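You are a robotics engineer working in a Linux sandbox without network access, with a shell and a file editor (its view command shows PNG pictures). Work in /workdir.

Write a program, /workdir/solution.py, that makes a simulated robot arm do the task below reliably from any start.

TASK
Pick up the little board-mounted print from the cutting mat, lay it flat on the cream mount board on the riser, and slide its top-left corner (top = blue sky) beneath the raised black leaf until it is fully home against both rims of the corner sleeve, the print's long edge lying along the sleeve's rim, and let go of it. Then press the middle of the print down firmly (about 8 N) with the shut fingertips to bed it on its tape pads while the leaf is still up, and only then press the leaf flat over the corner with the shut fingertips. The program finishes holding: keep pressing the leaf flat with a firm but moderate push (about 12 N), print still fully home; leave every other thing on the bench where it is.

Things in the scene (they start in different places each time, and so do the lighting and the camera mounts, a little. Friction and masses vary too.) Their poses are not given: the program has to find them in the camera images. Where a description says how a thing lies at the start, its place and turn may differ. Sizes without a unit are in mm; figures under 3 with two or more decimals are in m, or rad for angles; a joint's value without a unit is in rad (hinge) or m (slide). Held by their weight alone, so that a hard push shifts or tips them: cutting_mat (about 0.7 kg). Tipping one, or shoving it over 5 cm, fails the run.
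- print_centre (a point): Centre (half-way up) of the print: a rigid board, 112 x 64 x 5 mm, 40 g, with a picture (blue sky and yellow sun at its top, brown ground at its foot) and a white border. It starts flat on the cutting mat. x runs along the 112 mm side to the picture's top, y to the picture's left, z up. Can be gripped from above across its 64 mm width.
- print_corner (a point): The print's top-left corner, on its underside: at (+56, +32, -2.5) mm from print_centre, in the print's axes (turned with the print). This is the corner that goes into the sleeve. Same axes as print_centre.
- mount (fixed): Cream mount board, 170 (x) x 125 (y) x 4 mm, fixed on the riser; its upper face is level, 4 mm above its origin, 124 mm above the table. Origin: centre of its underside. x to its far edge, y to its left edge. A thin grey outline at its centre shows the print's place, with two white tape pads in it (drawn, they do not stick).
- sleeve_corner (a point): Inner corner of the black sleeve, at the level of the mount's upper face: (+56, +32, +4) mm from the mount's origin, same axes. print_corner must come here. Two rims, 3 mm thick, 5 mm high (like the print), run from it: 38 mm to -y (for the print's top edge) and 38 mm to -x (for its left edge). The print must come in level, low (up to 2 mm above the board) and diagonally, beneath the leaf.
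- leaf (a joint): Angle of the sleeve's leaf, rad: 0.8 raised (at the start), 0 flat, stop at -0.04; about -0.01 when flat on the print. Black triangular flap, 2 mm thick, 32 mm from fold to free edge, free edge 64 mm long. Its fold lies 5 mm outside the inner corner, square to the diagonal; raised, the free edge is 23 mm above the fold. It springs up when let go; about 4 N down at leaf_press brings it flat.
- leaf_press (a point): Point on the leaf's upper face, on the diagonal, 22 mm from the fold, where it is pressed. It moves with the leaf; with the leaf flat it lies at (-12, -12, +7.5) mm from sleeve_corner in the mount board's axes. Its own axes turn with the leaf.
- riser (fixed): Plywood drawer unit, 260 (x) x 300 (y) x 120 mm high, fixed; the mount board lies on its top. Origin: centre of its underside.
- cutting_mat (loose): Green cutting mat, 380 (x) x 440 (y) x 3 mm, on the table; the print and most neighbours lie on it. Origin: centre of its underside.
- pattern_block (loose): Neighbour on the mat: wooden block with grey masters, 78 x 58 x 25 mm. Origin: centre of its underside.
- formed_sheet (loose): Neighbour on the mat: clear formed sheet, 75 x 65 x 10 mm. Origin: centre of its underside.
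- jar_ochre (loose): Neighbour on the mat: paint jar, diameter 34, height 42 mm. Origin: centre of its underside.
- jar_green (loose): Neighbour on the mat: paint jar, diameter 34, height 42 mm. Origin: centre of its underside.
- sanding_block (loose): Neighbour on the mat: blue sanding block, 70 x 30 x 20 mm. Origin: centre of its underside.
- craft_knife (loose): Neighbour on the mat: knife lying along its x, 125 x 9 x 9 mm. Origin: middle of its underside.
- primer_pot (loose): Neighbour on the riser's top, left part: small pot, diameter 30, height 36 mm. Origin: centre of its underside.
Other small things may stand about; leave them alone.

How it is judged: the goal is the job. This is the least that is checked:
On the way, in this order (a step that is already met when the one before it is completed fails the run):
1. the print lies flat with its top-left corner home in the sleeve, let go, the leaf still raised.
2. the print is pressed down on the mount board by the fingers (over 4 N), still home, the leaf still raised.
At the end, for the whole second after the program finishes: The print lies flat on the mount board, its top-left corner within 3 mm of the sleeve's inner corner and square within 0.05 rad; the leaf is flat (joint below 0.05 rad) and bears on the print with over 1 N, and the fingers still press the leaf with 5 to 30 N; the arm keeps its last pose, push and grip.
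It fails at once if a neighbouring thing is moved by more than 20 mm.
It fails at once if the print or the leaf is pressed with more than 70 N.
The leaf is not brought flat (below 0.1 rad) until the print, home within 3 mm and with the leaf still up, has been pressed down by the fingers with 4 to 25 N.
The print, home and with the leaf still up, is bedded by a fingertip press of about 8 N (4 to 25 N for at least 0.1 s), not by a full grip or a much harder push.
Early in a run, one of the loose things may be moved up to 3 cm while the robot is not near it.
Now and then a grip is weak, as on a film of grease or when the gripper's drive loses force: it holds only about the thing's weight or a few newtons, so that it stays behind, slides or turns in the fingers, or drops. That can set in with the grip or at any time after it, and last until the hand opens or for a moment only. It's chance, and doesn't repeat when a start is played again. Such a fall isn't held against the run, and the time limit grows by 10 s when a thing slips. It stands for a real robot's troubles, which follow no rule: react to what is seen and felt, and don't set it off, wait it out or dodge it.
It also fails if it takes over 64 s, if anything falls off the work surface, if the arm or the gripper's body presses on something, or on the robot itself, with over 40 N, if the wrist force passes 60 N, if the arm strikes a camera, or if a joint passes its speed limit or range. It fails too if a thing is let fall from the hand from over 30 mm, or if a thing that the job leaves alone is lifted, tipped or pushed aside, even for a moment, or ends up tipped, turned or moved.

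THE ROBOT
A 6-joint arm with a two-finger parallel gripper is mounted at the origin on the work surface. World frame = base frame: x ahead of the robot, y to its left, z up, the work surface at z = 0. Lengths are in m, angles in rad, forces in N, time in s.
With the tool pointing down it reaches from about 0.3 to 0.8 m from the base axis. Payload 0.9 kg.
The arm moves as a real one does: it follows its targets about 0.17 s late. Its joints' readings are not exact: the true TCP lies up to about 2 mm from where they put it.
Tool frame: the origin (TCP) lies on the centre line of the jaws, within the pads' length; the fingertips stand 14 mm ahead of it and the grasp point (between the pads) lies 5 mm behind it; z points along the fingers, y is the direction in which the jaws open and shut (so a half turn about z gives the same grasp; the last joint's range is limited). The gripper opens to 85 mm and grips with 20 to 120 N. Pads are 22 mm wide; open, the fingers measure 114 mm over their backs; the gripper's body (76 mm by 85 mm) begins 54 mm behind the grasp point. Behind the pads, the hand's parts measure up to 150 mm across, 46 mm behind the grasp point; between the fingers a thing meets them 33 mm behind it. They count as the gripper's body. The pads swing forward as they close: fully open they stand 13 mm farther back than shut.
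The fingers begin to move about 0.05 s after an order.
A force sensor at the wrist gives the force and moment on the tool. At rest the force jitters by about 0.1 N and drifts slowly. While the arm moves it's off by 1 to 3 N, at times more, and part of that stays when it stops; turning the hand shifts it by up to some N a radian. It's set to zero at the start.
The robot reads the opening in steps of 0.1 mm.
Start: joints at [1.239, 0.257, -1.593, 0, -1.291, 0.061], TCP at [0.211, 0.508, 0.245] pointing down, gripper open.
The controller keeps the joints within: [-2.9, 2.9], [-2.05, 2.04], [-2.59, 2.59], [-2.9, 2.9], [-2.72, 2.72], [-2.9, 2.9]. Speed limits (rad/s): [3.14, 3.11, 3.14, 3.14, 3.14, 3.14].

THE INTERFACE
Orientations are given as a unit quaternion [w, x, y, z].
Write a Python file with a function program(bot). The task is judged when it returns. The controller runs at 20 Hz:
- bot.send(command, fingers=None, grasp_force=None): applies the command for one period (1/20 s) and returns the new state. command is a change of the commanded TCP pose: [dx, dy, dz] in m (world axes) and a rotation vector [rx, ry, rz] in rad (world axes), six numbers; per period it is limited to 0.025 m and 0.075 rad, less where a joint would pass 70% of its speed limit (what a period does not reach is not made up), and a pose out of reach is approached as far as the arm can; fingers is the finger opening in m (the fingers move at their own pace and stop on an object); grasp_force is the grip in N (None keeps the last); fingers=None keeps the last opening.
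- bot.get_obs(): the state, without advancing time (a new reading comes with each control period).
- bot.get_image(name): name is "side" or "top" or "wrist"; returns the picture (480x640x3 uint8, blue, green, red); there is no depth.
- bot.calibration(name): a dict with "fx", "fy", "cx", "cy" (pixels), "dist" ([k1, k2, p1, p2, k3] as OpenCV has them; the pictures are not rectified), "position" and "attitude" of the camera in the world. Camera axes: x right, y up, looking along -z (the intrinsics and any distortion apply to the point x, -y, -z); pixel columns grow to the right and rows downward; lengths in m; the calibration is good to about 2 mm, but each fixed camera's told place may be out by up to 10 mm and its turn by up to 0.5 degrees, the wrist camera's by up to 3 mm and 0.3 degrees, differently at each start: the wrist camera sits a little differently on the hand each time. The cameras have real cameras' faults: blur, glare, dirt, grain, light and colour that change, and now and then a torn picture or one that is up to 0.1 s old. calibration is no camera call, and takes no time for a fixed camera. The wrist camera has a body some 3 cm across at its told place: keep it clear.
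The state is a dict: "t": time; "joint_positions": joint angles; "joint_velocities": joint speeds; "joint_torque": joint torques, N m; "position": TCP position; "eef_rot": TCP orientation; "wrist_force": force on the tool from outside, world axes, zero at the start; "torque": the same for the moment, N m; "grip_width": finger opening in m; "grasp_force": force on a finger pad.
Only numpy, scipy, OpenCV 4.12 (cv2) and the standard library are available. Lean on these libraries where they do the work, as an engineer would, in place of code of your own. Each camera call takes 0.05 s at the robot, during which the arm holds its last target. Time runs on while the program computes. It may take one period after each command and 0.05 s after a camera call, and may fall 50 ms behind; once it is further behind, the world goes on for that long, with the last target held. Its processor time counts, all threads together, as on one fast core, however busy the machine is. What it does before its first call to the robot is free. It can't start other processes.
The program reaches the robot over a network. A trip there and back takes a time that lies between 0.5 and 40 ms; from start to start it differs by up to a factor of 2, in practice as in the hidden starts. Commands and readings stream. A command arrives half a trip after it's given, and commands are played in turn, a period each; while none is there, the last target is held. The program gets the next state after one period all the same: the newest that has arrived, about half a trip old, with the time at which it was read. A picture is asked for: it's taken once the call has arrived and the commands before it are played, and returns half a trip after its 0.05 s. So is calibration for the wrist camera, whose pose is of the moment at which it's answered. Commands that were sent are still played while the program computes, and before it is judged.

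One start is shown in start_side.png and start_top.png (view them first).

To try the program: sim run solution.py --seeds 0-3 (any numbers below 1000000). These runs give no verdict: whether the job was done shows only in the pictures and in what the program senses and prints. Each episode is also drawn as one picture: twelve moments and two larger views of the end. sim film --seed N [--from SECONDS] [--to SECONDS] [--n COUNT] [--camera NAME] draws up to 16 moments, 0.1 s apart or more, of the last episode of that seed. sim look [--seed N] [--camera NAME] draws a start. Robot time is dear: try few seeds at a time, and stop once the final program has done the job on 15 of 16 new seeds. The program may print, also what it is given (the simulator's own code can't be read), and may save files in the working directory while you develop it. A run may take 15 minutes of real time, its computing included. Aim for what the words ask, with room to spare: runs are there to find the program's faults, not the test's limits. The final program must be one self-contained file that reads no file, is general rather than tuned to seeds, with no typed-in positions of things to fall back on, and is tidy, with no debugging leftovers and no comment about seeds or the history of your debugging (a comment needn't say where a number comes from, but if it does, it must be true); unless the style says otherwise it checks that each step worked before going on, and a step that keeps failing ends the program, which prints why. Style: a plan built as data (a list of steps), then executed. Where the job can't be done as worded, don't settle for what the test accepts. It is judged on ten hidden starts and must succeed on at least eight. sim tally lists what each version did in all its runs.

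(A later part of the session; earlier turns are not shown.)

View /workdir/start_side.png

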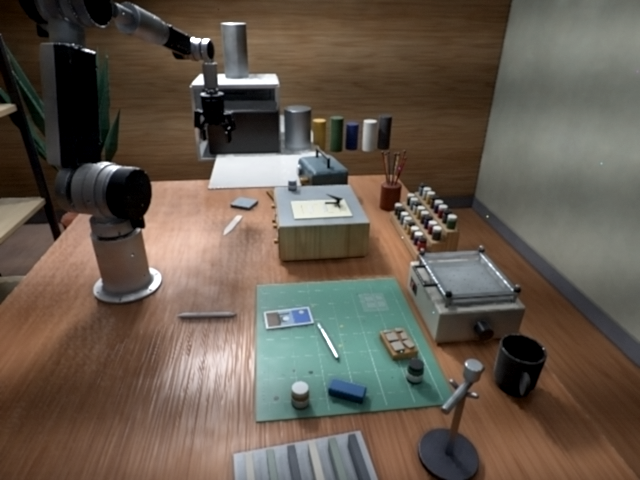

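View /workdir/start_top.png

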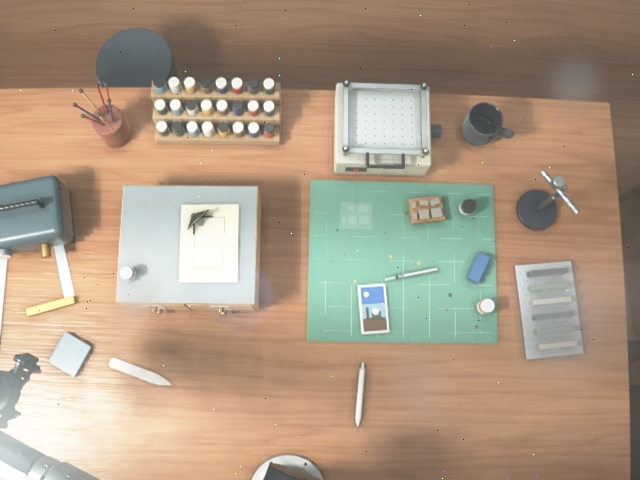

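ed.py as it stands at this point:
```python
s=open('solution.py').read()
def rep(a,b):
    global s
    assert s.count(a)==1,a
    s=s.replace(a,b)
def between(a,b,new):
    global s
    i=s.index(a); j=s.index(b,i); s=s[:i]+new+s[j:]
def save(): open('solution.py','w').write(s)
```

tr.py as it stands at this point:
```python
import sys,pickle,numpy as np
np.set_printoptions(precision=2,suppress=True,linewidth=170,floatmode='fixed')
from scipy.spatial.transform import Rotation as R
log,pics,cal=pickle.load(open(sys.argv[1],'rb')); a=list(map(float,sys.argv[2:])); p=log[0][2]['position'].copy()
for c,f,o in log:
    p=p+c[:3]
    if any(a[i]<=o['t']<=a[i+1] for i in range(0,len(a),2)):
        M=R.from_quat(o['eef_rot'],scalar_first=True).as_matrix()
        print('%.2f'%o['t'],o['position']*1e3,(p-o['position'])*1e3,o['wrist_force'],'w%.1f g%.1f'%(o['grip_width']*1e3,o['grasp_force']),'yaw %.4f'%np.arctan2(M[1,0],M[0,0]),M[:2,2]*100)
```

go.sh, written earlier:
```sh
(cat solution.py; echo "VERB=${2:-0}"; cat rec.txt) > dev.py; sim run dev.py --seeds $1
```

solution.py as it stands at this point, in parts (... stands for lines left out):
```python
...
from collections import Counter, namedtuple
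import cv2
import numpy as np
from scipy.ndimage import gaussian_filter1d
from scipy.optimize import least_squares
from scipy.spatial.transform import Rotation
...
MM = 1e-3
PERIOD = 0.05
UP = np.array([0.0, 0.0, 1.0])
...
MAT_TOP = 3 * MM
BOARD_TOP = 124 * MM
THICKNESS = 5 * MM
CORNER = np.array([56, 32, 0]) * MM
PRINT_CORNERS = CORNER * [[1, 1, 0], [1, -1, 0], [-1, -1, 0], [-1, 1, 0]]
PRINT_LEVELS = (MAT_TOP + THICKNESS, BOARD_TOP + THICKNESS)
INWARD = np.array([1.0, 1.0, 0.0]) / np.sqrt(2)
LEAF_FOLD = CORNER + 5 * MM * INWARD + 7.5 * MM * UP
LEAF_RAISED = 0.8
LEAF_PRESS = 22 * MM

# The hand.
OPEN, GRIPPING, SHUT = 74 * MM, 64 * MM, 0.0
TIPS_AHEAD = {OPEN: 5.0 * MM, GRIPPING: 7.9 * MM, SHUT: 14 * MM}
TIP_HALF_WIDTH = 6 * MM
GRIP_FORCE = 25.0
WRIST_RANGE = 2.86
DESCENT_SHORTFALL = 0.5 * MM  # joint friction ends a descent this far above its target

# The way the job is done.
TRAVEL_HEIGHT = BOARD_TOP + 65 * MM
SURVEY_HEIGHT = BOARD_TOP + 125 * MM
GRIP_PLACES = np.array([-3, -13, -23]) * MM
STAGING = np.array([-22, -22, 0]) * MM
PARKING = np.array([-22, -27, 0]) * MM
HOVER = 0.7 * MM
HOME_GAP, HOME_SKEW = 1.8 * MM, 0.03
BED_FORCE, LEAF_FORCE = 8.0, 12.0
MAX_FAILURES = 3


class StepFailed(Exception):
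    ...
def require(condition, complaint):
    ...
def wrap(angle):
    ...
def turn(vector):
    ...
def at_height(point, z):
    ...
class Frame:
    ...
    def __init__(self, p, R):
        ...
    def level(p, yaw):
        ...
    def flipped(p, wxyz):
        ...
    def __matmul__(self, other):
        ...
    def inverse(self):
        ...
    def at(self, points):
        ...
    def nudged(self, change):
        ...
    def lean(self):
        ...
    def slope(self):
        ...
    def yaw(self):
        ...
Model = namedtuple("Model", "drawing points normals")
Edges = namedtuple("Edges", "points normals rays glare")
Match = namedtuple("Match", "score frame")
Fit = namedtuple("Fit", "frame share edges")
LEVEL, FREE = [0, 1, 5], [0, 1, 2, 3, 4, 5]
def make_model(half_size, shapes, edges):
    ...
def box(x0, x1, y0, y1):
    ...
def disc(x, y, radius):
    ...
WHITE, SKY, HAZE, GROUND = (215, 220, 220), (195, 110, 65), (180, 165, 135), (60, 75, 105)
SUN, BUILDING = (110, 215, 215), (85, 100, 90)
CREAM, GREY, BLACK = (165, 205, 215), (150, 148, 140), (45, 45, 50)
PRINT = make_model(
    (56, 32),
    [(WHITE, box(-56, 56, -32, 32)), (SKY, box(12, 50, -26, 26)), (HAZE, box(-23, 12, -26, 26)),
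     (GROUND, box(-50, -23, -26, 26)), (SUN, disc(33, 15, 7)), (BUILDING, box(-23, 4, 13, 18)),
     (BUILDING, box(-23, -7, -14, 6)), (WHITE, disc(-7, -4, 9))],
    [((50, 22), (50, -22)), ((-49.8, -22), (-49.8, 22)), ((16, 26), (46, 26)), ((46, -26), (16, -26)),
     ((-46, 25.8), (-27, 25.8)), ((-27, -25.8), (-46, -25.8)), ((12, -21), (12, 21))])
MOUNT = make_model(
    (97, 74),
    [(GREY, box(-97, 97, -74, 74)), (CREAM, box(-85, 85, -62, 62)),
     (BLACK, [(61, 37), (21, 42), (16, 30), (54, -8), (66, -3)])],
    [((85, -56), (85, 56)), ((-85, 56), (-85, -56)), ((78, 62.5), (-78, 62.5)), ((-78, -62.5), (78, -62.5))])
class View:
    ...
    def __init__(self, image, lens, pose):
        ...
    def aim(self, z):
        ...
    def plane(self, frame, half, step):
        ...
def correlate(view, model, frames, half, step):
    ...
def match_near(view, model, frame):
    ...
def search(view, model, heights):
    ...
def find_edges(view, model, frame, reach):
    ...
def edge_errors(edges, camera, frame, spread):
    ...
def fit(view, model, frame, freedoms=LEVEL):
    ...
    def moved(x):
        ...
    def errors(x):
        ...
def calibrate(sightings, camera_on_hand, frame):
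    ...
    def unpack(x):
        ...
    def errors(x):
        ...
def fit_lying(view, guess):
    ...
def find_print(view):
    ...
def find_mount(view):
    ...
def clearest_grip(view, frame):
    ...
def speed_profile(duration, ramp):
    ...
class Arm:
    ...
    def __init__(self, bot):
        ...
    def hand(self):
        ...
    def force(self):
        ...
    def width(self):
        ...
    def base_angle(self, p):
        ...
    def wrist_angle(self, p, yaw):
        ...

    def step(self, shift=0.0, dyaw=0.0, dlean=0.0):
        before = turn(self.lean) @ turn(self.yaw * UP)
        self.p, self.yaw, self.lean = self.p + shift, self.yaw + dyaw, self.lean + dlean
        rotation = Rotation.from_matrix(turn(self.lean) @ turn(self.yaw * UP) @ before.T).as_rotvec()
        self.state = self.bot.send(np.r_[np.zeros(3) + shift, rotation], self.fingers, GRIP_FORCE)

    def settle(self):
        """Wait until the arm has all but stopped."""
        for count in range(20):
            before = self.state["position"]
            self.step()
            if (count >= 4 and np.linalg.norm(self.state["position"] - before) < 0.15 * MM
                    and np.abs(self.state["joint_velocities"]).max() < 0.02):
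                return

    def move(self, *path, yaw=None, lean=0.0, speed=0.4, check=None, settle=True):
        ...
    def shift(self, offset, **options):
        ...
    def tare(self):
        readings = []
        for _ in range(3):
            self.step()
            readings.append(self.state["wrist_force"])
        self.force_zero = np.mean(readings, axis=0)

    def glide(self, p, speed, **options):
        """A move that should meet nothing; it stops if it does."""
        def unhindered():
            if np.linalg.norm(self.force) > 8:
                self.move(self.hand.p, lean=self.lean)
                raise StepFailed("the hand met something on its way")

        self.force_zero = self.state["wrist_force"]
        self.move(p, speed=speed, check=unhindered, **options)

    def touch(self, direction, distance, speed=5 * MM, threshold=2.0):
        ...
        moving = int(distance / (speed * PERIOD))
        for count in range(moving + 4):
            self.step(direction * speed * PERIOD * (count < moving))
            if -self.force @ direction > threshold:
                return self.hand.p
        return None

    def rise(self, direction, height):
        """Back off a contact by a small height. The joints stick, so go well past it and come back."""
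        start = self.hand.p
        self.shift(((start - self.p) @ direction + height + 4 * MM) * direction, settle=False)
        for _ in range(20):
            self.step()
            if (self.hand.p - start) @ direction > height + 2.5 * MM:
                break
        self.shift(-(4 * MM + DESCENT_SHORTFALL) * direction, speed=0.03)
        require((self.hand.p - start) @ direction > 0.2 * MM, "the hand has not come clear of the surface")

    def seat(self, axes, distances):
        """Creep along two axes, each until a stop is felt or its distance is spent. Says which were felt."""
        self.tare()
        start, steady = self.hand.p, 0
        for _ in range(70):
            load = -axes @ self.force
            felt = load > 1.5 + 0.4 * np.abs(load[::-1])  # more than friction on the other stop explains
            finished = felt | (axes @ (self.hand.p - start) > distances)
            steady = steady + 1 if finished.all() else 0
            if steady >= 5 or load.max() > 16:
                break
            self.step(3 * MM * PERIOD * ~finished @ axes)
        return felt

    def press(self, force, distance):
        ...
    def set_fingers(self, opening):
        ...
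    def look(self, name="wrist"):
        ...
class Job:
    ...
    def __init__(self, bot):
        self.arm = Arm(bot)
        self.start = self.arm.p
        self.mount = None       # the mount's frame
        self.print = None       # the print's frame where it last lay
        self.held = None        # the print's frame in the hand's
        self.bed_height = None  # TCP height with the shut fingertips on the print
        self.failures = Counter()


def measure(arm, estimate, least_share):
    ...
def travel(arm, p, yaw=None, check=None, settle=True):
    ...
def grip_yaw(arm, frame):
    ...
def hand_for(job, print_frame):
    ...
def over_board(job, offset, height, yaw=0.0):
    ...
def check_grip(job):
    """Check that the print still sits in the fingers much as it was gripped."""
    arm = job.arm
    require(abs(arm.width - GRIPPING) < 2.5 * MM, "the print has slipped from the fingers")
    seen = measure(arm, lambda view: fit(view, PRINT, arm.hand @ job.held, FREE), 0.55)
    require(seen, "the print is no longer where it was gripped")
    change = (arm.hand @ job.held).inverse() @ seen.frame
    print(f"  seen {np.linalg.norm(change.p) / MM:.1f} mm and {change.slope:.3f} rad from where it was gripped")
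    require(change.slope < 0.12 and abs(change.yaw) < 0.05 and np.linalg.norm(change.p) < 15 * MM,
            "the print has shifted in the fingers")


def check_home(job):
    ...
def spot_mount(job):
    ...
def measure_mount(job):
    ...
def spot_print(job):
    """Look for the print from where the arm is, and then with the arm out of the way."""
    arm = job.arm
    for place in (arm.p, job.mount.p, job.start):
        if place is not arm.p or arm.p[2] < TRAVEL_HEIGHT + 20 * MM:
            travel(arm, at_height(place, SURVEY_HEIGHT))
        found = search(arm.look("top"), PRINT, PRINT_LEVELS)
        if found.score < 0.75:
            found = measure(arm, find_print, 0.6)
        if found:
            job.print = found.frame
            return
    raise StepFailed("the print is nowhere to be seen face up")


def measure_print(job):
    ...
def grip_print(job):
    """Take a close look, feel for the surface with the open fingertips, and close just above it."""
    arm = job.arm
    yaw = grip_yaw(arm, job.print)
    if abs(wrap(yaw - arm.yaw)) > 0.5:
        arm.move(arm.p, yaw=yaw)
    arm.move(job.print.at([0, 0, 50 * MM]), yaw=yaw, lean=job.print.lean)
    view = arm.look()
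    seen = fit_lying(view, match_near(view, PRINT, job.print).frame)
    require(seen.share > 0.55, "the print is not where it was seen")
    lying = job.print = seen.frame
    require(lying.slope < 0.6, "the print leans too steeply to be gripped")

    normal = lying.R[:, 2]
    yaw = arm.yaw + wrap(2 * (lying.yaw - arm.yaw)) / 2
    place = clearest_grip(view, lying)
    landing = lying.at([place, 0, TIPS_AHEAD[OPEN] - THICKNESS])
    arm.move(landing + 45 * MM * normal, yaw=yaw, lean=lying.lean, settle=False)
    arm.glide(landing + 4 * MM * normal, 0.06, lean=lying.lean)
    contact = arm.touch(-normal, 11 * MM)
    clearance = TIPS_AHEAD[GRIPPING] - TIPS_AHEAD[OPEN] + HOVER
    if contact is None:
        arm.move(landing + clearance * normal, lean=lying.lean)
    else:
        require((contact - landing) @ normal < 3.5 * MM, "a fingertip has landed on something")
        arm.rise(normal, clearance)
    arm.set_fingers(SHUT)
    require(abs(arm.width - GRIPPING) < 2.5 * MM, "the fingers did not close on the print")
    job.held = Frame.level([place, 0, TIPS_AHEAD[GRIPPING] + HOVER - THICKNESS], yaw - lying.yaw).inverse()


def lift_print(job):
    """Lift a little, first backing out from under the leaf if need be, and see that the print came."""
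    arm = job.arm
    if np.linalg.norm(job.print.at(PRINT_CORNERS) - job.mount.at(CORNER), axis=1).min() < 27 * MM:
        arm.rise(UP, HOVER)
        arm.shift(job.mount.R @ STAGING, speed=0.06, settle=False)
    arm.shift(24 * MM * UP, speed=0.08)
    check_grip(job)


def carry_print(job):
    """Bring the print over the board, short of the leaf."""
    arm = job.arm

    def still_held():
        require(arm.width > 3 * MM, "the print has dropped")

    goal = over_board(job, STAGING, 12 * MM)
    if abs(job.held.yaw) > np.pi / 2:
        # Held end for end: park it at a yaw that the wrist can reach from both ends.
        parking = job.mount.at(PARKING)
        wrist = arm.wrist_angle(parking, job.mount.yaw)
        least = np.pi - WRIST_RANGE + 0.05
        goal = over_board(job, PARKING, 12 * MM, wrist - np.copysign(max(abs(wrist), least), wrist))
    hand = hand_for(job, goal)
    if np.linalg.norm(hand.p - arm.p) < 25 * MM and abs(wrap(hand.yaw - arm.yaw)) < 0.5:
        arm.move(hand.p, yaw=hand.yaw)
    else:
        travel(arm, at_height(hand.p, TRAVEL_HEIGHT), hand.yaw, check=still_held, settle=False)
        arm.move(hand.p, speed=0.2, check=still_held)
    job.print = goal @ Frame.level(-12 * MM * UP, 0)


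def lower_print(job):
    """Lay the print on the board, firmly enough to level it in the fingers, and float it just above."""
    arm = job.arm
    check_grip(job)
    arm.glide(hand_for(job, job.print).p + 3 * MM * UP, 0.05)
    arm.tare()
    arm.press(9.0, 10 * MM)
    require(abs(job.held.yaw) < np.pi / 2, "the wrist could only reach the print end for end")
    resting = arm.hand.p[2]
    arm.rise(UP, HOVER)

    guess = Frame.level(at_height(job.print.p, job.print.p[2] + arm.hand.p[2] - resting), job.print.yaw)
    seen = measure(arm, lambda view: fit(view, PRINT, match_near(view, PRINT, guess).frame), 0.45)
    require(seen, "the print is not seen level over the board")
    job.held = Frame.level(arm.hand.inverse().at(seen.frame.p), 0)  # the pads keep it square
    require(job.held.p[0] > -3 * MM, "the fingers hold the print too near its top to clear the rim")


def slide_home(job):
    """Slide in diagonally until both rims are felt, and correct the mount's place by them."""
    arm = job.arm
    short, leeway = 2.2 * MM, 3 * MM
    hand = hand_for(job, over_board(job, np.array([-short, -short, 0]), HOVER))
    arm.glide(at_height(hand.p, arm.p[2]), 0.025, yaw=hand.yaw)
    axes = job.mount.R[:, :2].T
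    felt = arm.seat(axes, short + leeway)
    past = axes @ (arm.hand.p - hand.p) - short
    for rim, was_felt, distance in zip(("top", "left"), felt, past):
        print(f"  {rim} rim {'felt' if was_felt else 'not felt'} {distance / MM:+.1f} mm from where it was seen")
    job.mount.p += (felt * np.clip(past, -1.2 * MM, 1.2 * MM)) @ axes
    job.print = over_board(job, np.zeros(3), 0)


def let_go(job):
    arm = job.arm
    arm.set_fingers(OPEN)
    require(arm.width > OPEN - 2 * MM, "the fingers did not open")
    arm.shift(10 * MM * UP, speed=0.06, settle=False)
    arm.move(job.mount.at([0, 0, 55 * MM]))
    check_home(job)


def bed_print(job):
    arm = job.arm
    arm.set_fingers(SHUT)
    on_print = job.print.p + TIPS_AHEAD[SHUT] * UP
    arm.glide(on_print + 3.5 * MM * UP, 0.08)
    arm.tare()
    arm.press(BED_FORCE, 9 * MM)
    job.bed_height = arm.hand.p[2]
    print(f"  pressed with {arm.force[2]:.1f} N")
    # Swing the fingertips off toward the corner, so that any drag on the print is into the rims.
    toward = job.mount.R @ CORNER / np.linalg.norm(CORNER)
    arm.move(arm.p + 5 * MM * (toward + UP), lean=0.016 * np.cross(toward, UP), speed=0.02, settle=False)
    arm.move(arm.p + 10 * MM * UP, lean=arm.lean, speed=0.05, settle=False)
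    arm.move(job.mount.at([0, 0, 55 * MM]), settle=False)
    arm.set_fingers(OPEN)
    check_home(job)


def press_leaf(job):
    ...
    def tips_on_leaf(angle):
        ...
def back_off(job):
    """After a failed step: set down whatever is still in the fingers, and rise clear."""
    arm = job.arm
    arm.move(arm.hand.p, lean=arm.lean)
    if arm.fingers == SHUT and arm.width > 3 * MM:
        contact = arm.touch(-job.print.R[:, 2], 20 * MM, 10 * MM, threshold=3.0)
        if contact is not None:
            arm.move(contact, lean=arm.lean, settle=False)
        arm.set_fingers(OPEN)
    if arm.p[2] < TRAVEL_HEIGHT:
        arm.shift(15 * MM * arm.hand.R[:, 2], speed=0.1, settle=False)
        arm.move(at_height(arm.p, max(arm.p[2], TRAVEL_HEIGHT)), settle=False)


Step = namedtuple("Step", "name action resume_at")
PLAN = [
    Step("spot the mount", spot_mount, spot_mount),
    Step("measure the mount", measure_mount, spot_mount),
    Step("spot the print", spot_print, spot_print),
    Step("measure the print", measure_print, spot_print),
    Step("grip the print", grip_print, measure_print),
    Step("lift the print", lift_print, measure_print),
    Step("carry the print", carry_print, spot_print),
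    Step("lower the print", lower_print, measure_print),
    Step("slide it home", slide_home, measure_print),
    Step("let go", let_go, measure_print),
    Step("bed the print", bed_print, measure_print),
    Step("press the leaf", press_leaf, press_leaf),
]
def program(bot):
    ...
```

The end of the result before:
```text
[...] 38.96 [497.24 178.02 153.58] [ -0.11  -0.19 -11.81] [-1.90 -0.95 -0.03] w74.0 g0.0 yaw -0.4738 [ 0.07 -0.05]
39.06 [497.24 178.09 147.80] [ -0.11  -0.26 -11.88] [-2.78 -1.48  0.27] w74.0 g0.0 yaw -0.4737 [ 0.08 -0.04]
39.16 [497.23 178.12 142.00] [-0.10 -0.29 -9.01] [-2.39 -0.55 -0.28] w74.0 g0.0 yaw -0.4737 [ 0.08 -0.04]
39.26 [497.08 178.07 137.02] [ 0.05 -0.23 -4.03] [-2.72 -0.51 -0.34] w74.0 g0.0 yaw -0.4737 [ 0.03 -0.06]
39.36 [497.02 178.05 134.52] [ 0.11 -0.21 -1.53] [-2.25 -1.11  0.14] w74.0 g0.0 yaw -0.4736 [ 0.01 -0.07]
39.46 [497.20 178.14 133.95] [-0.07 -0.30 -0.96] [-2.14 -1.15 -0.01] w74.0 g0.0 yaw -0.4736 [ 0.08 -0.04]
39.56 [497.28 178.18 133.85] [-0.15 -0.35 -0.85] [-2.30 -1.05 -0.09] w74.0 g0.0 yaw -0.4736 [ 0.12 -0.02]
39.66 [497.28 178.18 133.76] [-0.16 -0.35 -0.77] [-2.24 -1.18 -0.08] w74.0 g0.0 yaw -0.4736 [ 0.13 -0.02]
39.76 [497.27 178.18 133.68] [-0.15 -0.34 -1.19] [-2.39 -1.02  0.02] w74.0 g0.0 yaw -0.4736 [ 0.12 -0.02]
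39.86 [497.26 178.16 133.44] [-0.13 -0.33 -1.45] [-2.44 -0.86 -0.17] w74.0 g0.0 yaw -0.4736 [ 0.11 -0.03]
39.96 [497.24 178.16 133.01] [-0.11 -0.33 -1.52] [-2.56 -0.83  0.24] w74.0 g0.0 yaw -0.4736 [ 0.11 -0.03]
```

```bash
cd /workdir; python3 - <<'E'
from ed import *
between('    def rise(self','    def seat(self','''    def rise(self, direction, height):
        """Back off a contact by a few millimetres, and wait for the joints to come unstuck."""
        start = self.hand.p
        self.shift(((start - self.p) @ direction + height) * direction, settle=False)
        for _ in range(25):
            self.step()
            if (self.hand.p - start) @ direction > height - 0.5 * MM:
                break
        self.settle(least=1)
        require((self.hand.p - start) @ direction > height - 1.2 * MM, "the hand has not come clear of the surface")

''')
rep('def settle(self):','def settle(self, least=4):')
rep('if (count >= 4 and np.linalg.norm(self.state["position"]','if (count >= least and np.linalg.norm(self.state["position"]')
rep('DESCENT_SHORTFALL = 0.5 * MM  # joint friction ends a descent this far above its target\n','RIDES_HIGH = 0.5 * MM  # how far the moving TCP stays above its target\n')
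rep('STAGING = np.array([-22, -22, 0]) * MM\nPARKING = np.array([-22, -27, 0]) * MM\nHOVER = 0.7 * MM','STAGING = np.array([-26, -26, 0]) * MM\nTIP_CLEARANCE = 0.8 * MM\nSLIDE_HEIGHT = 1.1 * MM')
rep('TIPS_AHEAD[OPEN] + HOVER','TIPS_AHEAD[OPEN] + TIP_CLEARANCE')
rep('TIPS_AHEAD[GRIPPING] + HOVER','TIPS_AHEAD[GRIPPING] + TIP_CLEARANCE')
rep('''        arm.rise(UP, HOVER)
        arm.shift(job.mount.R @ STAGING, speed=0.06, settle=False)
    arm.shift(24 * MM * UP, speed=0.08)
''','''        arm.shift(job.mount.R @ STAGING + 6 * MM * UP, speed=0.06, settle=False)
        height -= 6 * MM
    arm.shift(height * UP, speed=0.08)
''')
rep('''    arm = job.arm
    if np.linalg.norm(job.print.at''','''    arm, height = job.arm, 24 * MM
    if np.linalg.norm(job.print.at''')
rep('''        parking = job.mount.at(PARKING)
        wrist = arm.wrist_angle(parking, job.mount.yaw)''','''        wrist = arm.wrist_angle(goal.p, job.mount.yaw)''')
rep('over_board(job, PARKING, 12','over_board(job, STAGING, 12')
rep('and float it just above."""','and lift it clear again."""')
rep('''    resting = arm.hand.p[2]
    arm.rise(UP, HOVER)
''','''    job.rest_height = arm.hand.p[2]
    arm.rise(UP, 5 * MM)
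''')
rep('arm.hand.p[2] - resting)','arm.hand.p[2] - job.rest_height)')
rep('''        self.bed_height = None ''','''        self.rest_height = None  # TCP height with the held print on the board
        self.bed_height = None  ''')
for a in ("self.mount = None ","self.print = None ","self.held = None "): rep(a,a+" ")
between('    hand = hand_for(job, over_board(job, np.array([-short','    axes = job.mount.R','''    hand = hand_for(job, over_board(job, np.array([-short, -short, 0]), 0))
    end = at_height(hand.p, job.rest_height + SLIDE_HEIGHT - RIDES_HIGH)
    # Come down on a shallow slope before the leaf: no joint then has to reverse close to the board.
    arm.glide(end - 18 * MM * job.mount.R @ INWARD, end, speed=0.03, yaw=hand.yaw)
''')
rep('''    def glide(self, p, speed, **options):''','''    def glide(self, *path, **options):''')
rep('self.move(p, speed=speed, check=unhindered, **options)','self.move(*path, check=unhindered, **options)')
rep('normal, 0.06, lean','normal, speed=0.06, lean')
rep('3 * MM * UP, 0.05)','3 * MM * UP, speed=0.05)')
rep('3.5 * MM * UP, 0.08)','3.5 * MM * UP, speed=0.08)')
between('        contact = arm.touch(-job.print.R','        arm.set_fingers(OPEN)\n    if arm.p[2]','''        if arm.p[2] > job.print.p[2] + 10 * MM:
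            arm.touch(-UP, 30 * MM, speed=12 * MM, threshold=3.0)
''')
save()
E
sh go.sh 2 0 | tee o.txt; f=$(grep -o 'd/run.*pkl' o.txt); python3 tr.py $f 11.3 12.3 19 25 27 30.5 32.5 40| cut -c1-112 | awk 'NR%2'
```

```text
seed 2: ran (35.83 s, 0.68 s of it while the program computed)
  peaks (forces smoothed over 0.04 s; joint_speed as a share of its limit): {'wrist_N': 15.63, 'joint_speed': 0.4}
  printed:
     0.0 s  spot the mount
     0.1 s  measure the mount
          cal [1.68 1.18 0.59] [-0.01  0.04 -0.02] [527.25 184.62 124.  ] -0.473
     4.2 s  spot the print
     4.3 s  measure the print
     6.7 s  grip the print
          grip at -0.003
    11.8 s  lift the print
      seen 0.9 mm and 0.005 rad from where it was gripped
    12.6 s  carry the print
    15.3 s  lower the print
      seen 0.9 mm and 0.024 rad from where it was gripped
    18.8 s  slide it home
      top rim felt +0.6 mm from where it was seen
      left rim felt +0.4 mm from where it was seen
    22.1 s  let go
      corner off by (-0.0, -0.7) mm, skew -0.004 rad
    23.4 s  bed the print
      pressed with 8.4 N
      corner off by (0.2, -0.7) mm, skew -0.005 rad
    29.1 s  press the leaf
      holding with 11.8 N, -0.4 mm from a flat leaf's height
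    34.5 s  done: holding the leaf flat
    d/run_21449596.pkl
seed 2 drawn, picture: /workdir/pics/film_13_2.png
1 run
11.33 [ 453.14 -174.04   10.40] [ 0.54 -0.45  1.01] [-3.30  0.65  0.02] w74.0 g0.0 yaw -1.6377 [-0.17 -0.07]
11.43 [ 453.26 -174.08   11.02] [ 0.42 -0.42  0.39] [-3.04  0.94  0.19] w74.0 g0.0 yaw -1.6377 [-0.12 -0.08]
11.53 [ 453.31 -174.10   11.34] [ 0.37 -0.40  0.06] [-3.05  0.67 -0.02] w74.0 g0.0 yaw -1.6377 [-0.09 -0.09]
11.63 [ 453.32 -174.09   11.51] [ 0.36 -0.40 -0.10] [-3.01  0.78 -0.27] w72.6 g0.0 yaw -1.6377 [-0.09 -0.09]
11.73 [ 453.40 -174.14   11.88] [ 0.28 -0.36 -0.47] [-1.11  0.05  5.42] w63.0 g25.9 yaw -1.6377 [-0.07 -0.10]
11.83 [ 453.36 -174.10   11.96] [ 0.31 -0.39  1.44] [-2.90  0.72  0.82] w62.8 g27.2 yaw -1.6377 [-0.07 -0.10]
11.93 [ 453.22 -174.07   12.17] [ 0.46 -0.43  9.24] [-2.67  0.74 -0.39] w62.8 g27.4 yaw -1.6377 [-0.11 -0.09]
12.03 [ 452.32 -173.79   15.33] [ 1.36 -0.70 14.07] [-2.81  0.65 -0.88] w62.8 g27.4 yaw -1.6377 [-0.33 -0.02]
12.13 [ 452.12 -173.74   21.96] [ 1.56 -0.76 13.44] [-2.70  1.06 -1.47] w62.8 g27.4 yaw -1.6377 [-0.33 -0.02]
12.23 [ 453.25 -174.09   29.82] [ 0.43 -0.40  5.58] [-1.94  0.23 -0.02] w62.8 g27.4 yaw -1.6378 [-0.06 -0.11]
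19.03 [490.46 175.31 138.78] [ 3.74  0.89 -2.52] [-2.75 -0.66 -1.03] w62.8 g27.5 yaw -0.4729 [0.23 0.02]
19.13 [492.80 176.33 140.19] [ 4.02  0.75 -4.73] [-2.18 -1.05 -0.24] w62.8 g27.5 yaw -0.4729 [0.58 0.18]
19.23 [495.09 177.30 139.14] [ 4.37  0.65 -4.48] [-2.32 -1.08 -0.23] w62.8 g27.5 yaw -0.4725 [0.54 0.15]
19.33 [497.15 178.19 137.17] [ 4.93  0.63 -3.31] [-2.42 -0.91 -0.46] w62.8 g27.5 yaw -0.4719 [0.31 0.05]
19.43 [499.49 179.21 135.67] [ 5.23  0.49 -2.41] [-2.43 -0.61 -0.96] w62.8 g27.5 yaw -0.4713 [ 0.18 -0.00]
19.53 [501.96 180.28 134.64] [ 5.39  0.27 -1.38] [-2.39 -0.91 -0.53] w62.8 g27.5 yaw -0.4708 [ 0.13 -0.02]
19.63 [504.53 181.20 134.10] [ 5.46  0.20 -0.84] [-2.44 -1.10 -0.45] w62.8 g27.5 yaw -0.4706 [ 0.10 -0.04]
19.73 [507.30 181.73 133.94] [ 5.32  0.53 -0.68] [-2.51 -0.99 -0.23] w62.8 g27.5 yaw -0.4712 [ 0.10 -0.03]
19.83 [510.07 182.22 133.89] [ 5.19  0.88 -0.63] [-2.37 -1.09 -0.44] w62.8 g27.5 yaw -0.4719 [ 0.11 -0.03]
19.93 [512.78 182.83 133.86] [ 5.11  1.13 -0.60] [-2.34 -0.75 -0.72] w62.8 g27.5 yaw -0.4724 [ 0.10 -0.03]
20.03 [515.47 183.55 133.84] [ 5.06  1.26 -0.58] [-2.61 -0.85 -0.21] w62.8 g27.5 yaw -0.4726 [ 0.10 -0.04]
20.13 [518.10 184.33 133.81] [ 3.09  0.69 -0.55] [-2.37 -0.86 -0.52] w62.8 g27.5 yaw -0.4727 [ 0.10 -0.04]
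20.23 [520.09 184.93 133.68] [ 1.10  0.09 -0.42] [-2.02 -0.33 -0.65] w62.8 g27.5 yaw -0.4728 [ 0.09 -0.04]
20.33 [520.82 185.16 133.62] [ 0.36 -0.13 -0.36] [-2.36 -0.94 -0.46] w62.8 g27.5 yaw -0.4728 [ 0.07 -0.05]
20.43 [521.10 185.26 133.77] [ 0.09 -0.24 -0.51] [-2.48 -0.85 -0.51] w62.8 g27.5 yaw -0.4728 [ 0.09 -0.04]
20.53 [521.21 185.31 133.87] [-0.03 -0.28 -0.61] [-2.36 -0.83 -0.63] w62.8 g27.5 yaw -0.4728 [ 0.10 -0.03]
20.63 [521.25 185.33 133.87] [ 0.14 -0.24 -0.61] [-2.47 -0.78 -0.49] w62.8 g27.5 yaw -0.4728 [ 0.10 -0.03]
20.73 [521.31 185.35 133.86] [ 0.48 -0.13 -0.60] [-2.52 -0.87 -0.66] w62.8 g27.5 yaw -0.4727 [ 0.10 -0.04]
20.83 [521.56 185.45 133.85] [ 0.64 -0.10 -0.59] [-2.55 -0.89 -0.56] w62.8 g27.5 yaw -0.4727 [ 0.10 -0.04]
20.93 [521.91 185.61 133.83] [ 0.69 -0.13 -0.57] [-2.35 -0.82 -0.42] w62.8 g27.5 yaw -0.4726 [ 0.10 -0.04]
21.03 [522.28 185.76 133.79] [ 0.73 -0.15 -0.53] [-2.35 -0.52 -0.44] w62.8 g27.5 yaw -0.4726 [ 0.09 -0.04]
21.13 [522.71 185.81 133.79] [ 0.70 -0.06 -0.53] [-2.47 -0.75 -0.49] w62.8 g27.5 yaw -0.4727 [ 0.09 -0.04]
21.23 [523.14 185.84 133.79] [ 0.67  0.03 -0.53] [-2.65 -0.47 -0.47] w62.8 g27.5 yaw -0.4729 [ 0.09 -0.04]
21.33 [523.54 185.98 133.79] [ 0.67  0.02 -0.53] [-2.51 -0.56 -0.29] w62.8 g27.5 yaw -0.4729 [ 0.09 -0.04]
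21.43 [523.93 186.13 133.79] [ 0.69 -0.00 -0.53] [-2.32 -0.76 -0.56] w62.8 g27.5 yaw -0.4728 [ 0.09 -0.04]
21.53 [524.32 186.28 133.79] [ 0.70 -0.02 -0.53] [-2.66 -1.14 -0.28] w62.8 g27.5 yaw -0.4728 [ 0.09 -0.04]
21.63 [524.44 186.25 133.69] [ 0.98  0.15 -0.43] [-3.36 -1.85 -0.27] w62.8 g27.5 yaw -0.4730 [ 0.01 -0.08]
21.73 [524.61 186.21 133.56] [ 1.15  0.18 -0.30] [-4.09 -2.77  0.04] w62.8 g27.5 yaw -0.4732 [-0.06 -0.11]
21.83 [524.81 186.12 133.47] [ 1.21  0.14 -0.21] [-5.25 -3.09  0.09] w62.8 g27.6 yaw -0.4730 [-0.12 -0.15]
21.93 [524.85 186.11 133.39] [ 1.45  0.01 -0.13] [-7.18 -3.07  0.39] w62.8 g27.6 yaw -0.4728 [-0.19 -0.18]
22.03 [524.87 186.08 133.31] [ 1.43  0.03 -0.05] [-8.25 -2.35  0.54] w62.8 g27.6 yaw -0.4725 [-0.24 -0.20]
22.13 [524.87 186.07 133.26] [1.42 0.05 0.00] [-8.67 -2.12  0.66] w62.8 g27.6 yaw -0.4723 [-0.28 -0.22]
22.23 [524.92 186.07 133.23] [1.38 0.04 0.03] [-6.76 -2.31 -0.82] w64.3 g0.7 yaw -0.4721 [-0.28 -0.22]
22.33 [526.29 186.49 134.14] [ 0.01 -0.37 -0.88] [-2.12 -0.90  0.29] w73.9 g0.0 yaw -0.4721 [ 0.01 -0.10]
22.43 [526.62 186.51 134.26] [-0.33 -0.39  1.50] [-2.37 -1.10  0.02] w74.0 g0.0 yaw -0.4723 [ 0.10 -0.06]
22.53 [526.80 186.53 134.36] [-0.50 -0.42  6.40] [-2.42 -1.24 -0.18] w74.0 g0.0 yaw -0.4724 [ 0.13 -0.05]
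22.63 [527.00 186.61 135.42] [-0.52 -0.65 11.82] [-2.22 -1.10 -0.22] w74.0 g0.0 yaw -0.4725 [ 0.04 -0.09]
22.73 [526.36 186.26 139.60] [ 1.06 -1.09 27.49] [-2.48 -0.92 -0.53] w74.0 g0.0 yaw -0.4726 [-0.22 -0.20]
22.83 [526.51 185.83 150.60] [ 1.47 -1.14 28.40] [-3.32 -0.82 -1.23] w74.0 g0.0 yaw -0.4726 [-0.27 -0.22]
22.93 [528.15 185.67 166.77] [-0.17 -0.98 12.24] [-2.32 -1.39  0.30] w74.0 g0.0 yaw -0.4727 [ 0.15 -0.04]
23.03 [528.99 185.51 176.36] [-1.01 -0.82  2.64] [-2.55 -0.97  0.67] w74.0 g0.0 yaw -0.4728 [0.46 0.08]
23.13 [528.46 185.11 178.59] [-0.47 -0.42  0.41] [-2.62 -1.01  0.46] w74.0 g0.0 yaw -0.4728 [0.27 0.00]
23.23 [528.06 184.91 178.83] [-0.07 -0.22  0.17] [-2.23 -0.79  0.15] w74.0 g0.0 yaw -0.4727 [ 0.09 -0.07]
23.42 [528.01 184.89 179.08] [-0.02 -0.19 -0.08] [-2.43 -0.69  0.07] w74.0 g0.0 yaw -0.4726 [ 0.04 -0.09]
23.52 [528.03 184.89 179.13] [-0.05 -0.20 -0.13] [-2.48 -0.79  0.11] w65.9 g0.0 yaw -0.4726 [ 0.04 -0.09]
23.62 [528.05 184.90 179.31] [-0.06 -0.21 -0.31] [-2.32 -0.78  0.17] w51.2 g0.0 yaw -0.4726 [ 0.07 -0.08]
23.72 [528.07 184.92 179.51] [-0.09 -0.22 -0.51] [-2.49 -0.81  0.09] w35.8 g0.0 yaw -0.4726 [ 0.10 -0.07]
23.82 [528.08 184.91 179.55] [-0.09 -0.22 -0.55] [-2.49 -0.86  0.03] w20.7 g0.0 yaw -0.4726 [ 0.10 -0.07]
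23.92 [528.08 184.92 179.55] [-0.10 -0.22 -0.55] [-2.54 -0.86  0.10] w5.8 g0.0 yaw -0.4726 [ 0.11 -0.06]
24.02 [528.07 184.91 179.53] [-0.08 -0.22 -0.53] [-2.49 -0.83  0.09] w0.0 g0.0 yaw -0.4726 [ 0.10 -0.07]
24.12 [528.08 184.91 179.55] [-0.11 -0.24 -2.35] [-2.47 -0.82  0.10] w0.0 g0.0 yaw -0.4726 [ 0.10 -0.06]
24.22 [528.08 184.91 179.55] [-0.20 -0.31 -9.58] [-2.51 -0.77  0.09] w0.0 g0.0 yaw -0.4726 [ 0.10 -0.07]
24.32 [529.39 185.48 179.44] [ -1.60  -0.95 -16.69] [-2.38 -1.17  0.64] w0.0 g0.0 yaw -0.4726 [0.56 0.13]
24.42 [530.02 185.73 174.51] [ -2.30  -1.29 -18.98] [-2.69 -1.06  0.46] w0.0 g0.0 yaw -0.4725 [0.86 0.25]
24.52 [528.94 185.29 165.61] [ -1.31  -0.92 -17.30] [-2.56 -1.24  0.28] w0.0 g0.0 yaw -0.4725 [0.51 0.11]
24.62 [528.29 184.90 156.97] [ -0.68  -0.54 -10.47] [-2.03 -0.88 -0.60] w0.0 g0.0 yaw -0.4726 [0.25 0.00]
24.72 [527.82 184.54 150.67] [-0.20 -0.18 -4.17] [-2.53 -1.34 -0.84] w0.0 g0.0 yaw -0.4727 [ 0.07 -0.08]
24.82 [527.75 184.49 148.21] [-0.13 -0.14 -1.71] [-2.58 -0.63 -0.10] w0.0 g0.0 yaw -0.4728 [ 0.05 -0.08]
24.92 [527.90 184.56 147.71] [-0.28 -0.21 -1.21] [-2.24 -0.88  0.18] w0.0 g0.0 yaw -0.4727 [ 0.13 -0.05]
27.02 [527.90 184.56 142.48] [-0.28 -0.21 -1.65] [-5.01 -1.95  8.18] w0.0 g4.0 yaw -0.4727 [ 0.13 -0.05]
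27.12 [527.89 184.56 142.48] [-0.28 -0.21 -1.65] [-5.00 -1.90  8.25] w0.0 g4.0 yaw -0.4727 [ 0.13 -0.05]
27.22 [527.90 184.55 142.49] [-0.28 -0.20 -1.65] [-4.98 -1.85  8.19] w0.0 g4.0 yaw -0.4727 [ 0.13 -0.05]
27.32 [527.90 184.56 142.48] [-0.29 -0.20 -1.65] [-5.43 -2.04  8.56] w0.0 g4.2 yaw -0.4727 [ 0.14 -0.05]
27.42 [527.90 184.56 142.49] [ 0.96 -0.15 -0.40] [-5.58 -2.00  8.47] w0.0 g4.2 yaw -0.4727 [ 0.14 -0.05]
27.52 [527.90 184.56 142.48] [ 2.21 -0.09  0.85] [-5.45 -2.02  8.51] w0.0 g4.2 yaw -0.4727 [ 0.14 -0.05]
27.62 [527.94 184.59 142.48] [ 3.42 -0.06  2.10] [-8.17 -2.75 10.17] w0.0 g5.0 yaw -0.4727 [ 0.15 -0.04]
27.72 [527.97 184.58 142.47] [4.64 0.00 3.37] [-11.42  -2.18  12.08] w0.0 g5.9 yaw -0.4735 [ 0.17 -0.04]
27.82 [527.99 184.57 142.47] [4.62 0.01 7.37] [-12.54  -1.19  12.15] w0.0 g6.0 yaw -0.4739 [ 0.18 -0.05]
27.92 [528.54 184.46 142.63] [ 4.07  0.13 11.21] [-2.28 -1.16 -0.32] w0.0 g0.0 yaw -0.4736 [ 0.36 -0.08]
28.02 [530.22 184.51 144.93] [ 1.23  0.10 16.69] [-1.91 -0.69 -0.51] w0.0 g0.0 yaw -0.4729 [ 0.91 -0.07]
28.12 [530.76 184.51 151.65] [-2.77  0.18 27.35] [-2.44 -0.91 -0.49] w0.0 g0.0 yaw -0.4730 [ 1.07 -0.08]
28.22 [529.77 184.09 164.43] [-1.78  0.60 14.57] [-1.98 -1.69  0.35] w0.0 g0.0 yaw -0.4737 [ 1.06 -0.09]
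28.32 [529.81 184.09 175.45] [-1.83  0.61  3.55] [-2.37 -1.17  0.91] w0.0 g0.0 yaw -0.4738 [ 1.20 -0.04]
28.42 [529.31 183.86 178.77] [-1.32  0.83  0.23] [-2.24 -0.94  0.16] w1.4 g0.0 yaw -0.4734 [ 0.80 -0.21]
28.52 [528.69 184.17 179.69] [-0.71  0.52 -0.69] [-1.94 -0.79 -0.10] w15.7 g0.0 yaw -0.4732 [ 0.47 -0.16]
28.62 [528.46 184.39 180.08] [-0.47  0.30 -1.08] [-1.98 -0.92 -0.14] w30.7 g0.0 yaw -0.4731 [ 0.33 -0.10]
28.72 [528.36 184.52 180.22] [-0.37  0.17 -1.22] [-1.81 -1.10  0.01] w45.7 g0.0 yaw -0.4731 [ 0.28 -0.07]
28.82 [528.33 184.61 180.30] [-0.34  0.08 -1.30] [-1.94 -0.95  0.03] w60.5 g0.0 yaw -0.4731 [ 0.26 -0.04]
28.92 [528.32 184.67 180.35] [-0.33  0.02 -1.35] [-2.05 -0.94  0.15] w73.5 g0.0 yaw -0.4731 [ 0.25 -0.02]
29.02 [528.32 184.71 180.36] [-0.33 -0.02 -1.36] [-2.09 -0.91 -0.04] w74.0 g0.0 yaw -0.4731 [ 0.24 -0.01]
29.20 [528.43 184.79 180.42] [18.33  0.03 -1.42] [-2.53 -1.29  0.02] w72.6 g0.0 yaw -0.4731 [ 0.23 -0.01]
29.30 [534.14 186.62 181.41] [43.92 -1.60 -2.41] [-3.98 -1.23 -0.79] w58.6 g0.0 yaw -0.4889 [0.26 0.04]
29.40 [554.12 188.37 182.36] [30.20 -3.30 -5.29] [-1.78 -1.08  0.93] w43.5 g0.0 yaw -0.5501 [0.45 0.13]
29.50 [572.49 188.13 179.03] [11.83 -3.05 -1.96] [ 0.02 -0.31  0.52] w28.3 g0.0 yaw -0.6530 [0.23 0.03]
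29.60 [579.79 187.47 176.64] [ 4.53 -2.40  0.43] [-1.91 -1.32 -0.42] w13.2 g0.0 yaw -0.7731 [-0.08 -0.09]
29.70 [582.48 187.58 177.05] [ 1.84 -2.51  0.02] [-3.09  0.16  0.37] w0.4 g0.0 yaw -0.8996 [-0.02 -0.06]
29.80 [583.46 187.77 177.62] [ 0.86 -2.70 -0.55] [-3.31 -0.61 -0.02] w0.0 g0.0 yaw -1.0276 [ 0.06 -0.03]
29.90 [583.77 187.85 177.80] [ 0.55 -2.78 -0.73] [-3.99 -0.34 -0.46] w0.0 g0.0 yaw -1.1380 [ 0.08 -0.03]
30.00 [583.86 187.88 177.84] [ 0.46 -2.81 -0.77] [-3.36 -0.47  0.04] w0.0 g0.0 yaw -1.2059 [ 0.08 -0.03]
30.10 [583.91 187.83 177.85] [ 0.41 -2.76 -0.77] [-3.14 -0.04 -0.43] w0.0 g0.0 yaw -1.2360 [ 0.08 -0.03]
30.20 [584.06 187.27 177.83] [ 0.25 -2.20 -0.76] [-3.26  0.45 -0.12] w0.0 g0.0 yaw -1.2487 [ 0.07 -0.03]
30.30 [584.28 186.57 177.83] [ 0.04 -1.50 -0.76] [-3.05  0.42 -0.12] w0.0 g0.0 yaw -1.2541 [ 0.07 -0.03]
30.40 [584.44 186.07 177.83] [-0.12 -1.00 -0.76] [-3.11  0.29  0.01] w0.0 g0.0 yaw -1.2565 [ 0.07 -0.03]
30.50 [584.53 185.79 177.83] [-0.21 -0.72 -0.76] [-3.23  0.24  0.02] w0.0 g0.0 yaw -1.2576 [ 0.07 -0.03]
32.55 [576.67 182.44 149.70] [-0.38  0.14 -3.03] [-5.64  1.22  2.82] w0.0 g1.1 yaw -1.2589 [ 0.25 -0.01]
32.65 [576.76 182.38 149.43] [-0.47  0.20 -2.95] [-5.80  0.82  2.69] w0.0 g1.2 yaw -1.2589 [ 0.29 -0.03]
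32.75 [576.64 182.33 148.59] [-0.36  0.25 -2.47] [-5.67  0.70  3.06] w0.0 g1.2 yaw -1.2589 [ 0.19 -0.07]
32.85 [576.49 182.28 147.64] [-0.20  0.30 -1.88] [-6.08  1.14  3.05] w0.0 g1.3 yaw -1.2589 [ 0.09 -0.11]
32.95 [576.42 182.26 146.92] [-0.13  0.33 -1.53] [-6.11  0.79  3.03] w0.0 g1.3 yaw -1.2589 [ 0.03 -0.13]
33.05 [576.40 182.24 146.39] [-0.12  0.35 -1.35] [-6.33  0.43  3.27] w0.0 g1.4 yaw -1.2589 [ 0.01 -0.14]
33.15 [576.34 182.25 145.95] [-0.05  0.33 -1.26] [-6.51 -0.17  3.24] w0.0 g1.4 yaw -1.2588 [-0.01 -0.15]
33.25 [576.28 182.28 145.53] [ 0.00  0.30 -1.20] [-6.55 -1.32  3.20] w0.0 g1.5 yaw -1.2585 [-0.03 -0.18]
33.35 [576.38 182.35 145.22] [-0.09  0.24 -1.23] [-6.17 -1.39  3.41] w0.0 g1.6 yaw -1.2583 [ 0.01 -0.18]
33.45 [576.42 182.38 144.95] [-0.13  0.20 -1.30] [-6.60 -1.97  4.38] w0.0 g2.1 yaw -1.2582 [ 0.02 -0.19]
33.55 [576.46 182.41 144.74] [-0.18  0.17 -1.39] [-6.96 -2.33  5.15] w-0.0 g2.5 yaw -1.2581 [ 0.03 -0.18]
33.65 [576.47 182.42 144.67] [-0.18  0.17 -1.55] [-7.33 -2.72  7.30] w-0.0 g3.6 yaw -1.2581 [ 0.03 -0.18]
33.75 [576.49 182.43 144.68] [-0.20  0.16 -1.74] [-7.88 -2.93  7.49] w-0.0 g3.7 yaw -1.2581 [ 0.04 -0.18]
33.85 [576.49 182.42 144.65] [-0.21  0.17 -1.88] [-8.52 -3.01  9.59] w-0.0 g4.8 yaw -1.2581 [ 0.05 -0.18]
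33.95 [576.49 182.43 144.66] [-0.21  0.16 -1.97] [-8.55 -3.15  9.64] w-0.0 g4.8 yaw -1.2581 [ 0.05 -0.18]
34.05 [576.50 182.43 144.65] [-0.22  0.15 -2.06] [-9.00 -3.24  9.81] w-0.0 g4.9 yaw -1.2581 [ 0.06 -0.18]
34.15 [576.50 182.43 144.63] [-0.22  0.16 -2.13] [-9.50 -2.71 11.21] w-0.0 g5.6 yaw -1.2581 [ 0.06 -0.18]
34.25 [576.51 182.41 144.63] [-0.22  0.17 -2.12] [-9.63 -2.71 11.70] w-0.0 g5.8 yaw -1.2581 [ 0.06 -0.18]
34.35 [576.51 182.41 144.63] [-0.22  0.17 -2.12] [-9.77 -2.68 11.77] w-0.0 g5.9 yaw -1.2581 [ 0.07 -0.18]
34.45 [576.52 182.42 144.63] [-0.23  0.17 -2.13] [-9.77 -2.69 11.68] w-0.0 g5.9 yaw -1.2581 [ 0.07 -0.18]
```

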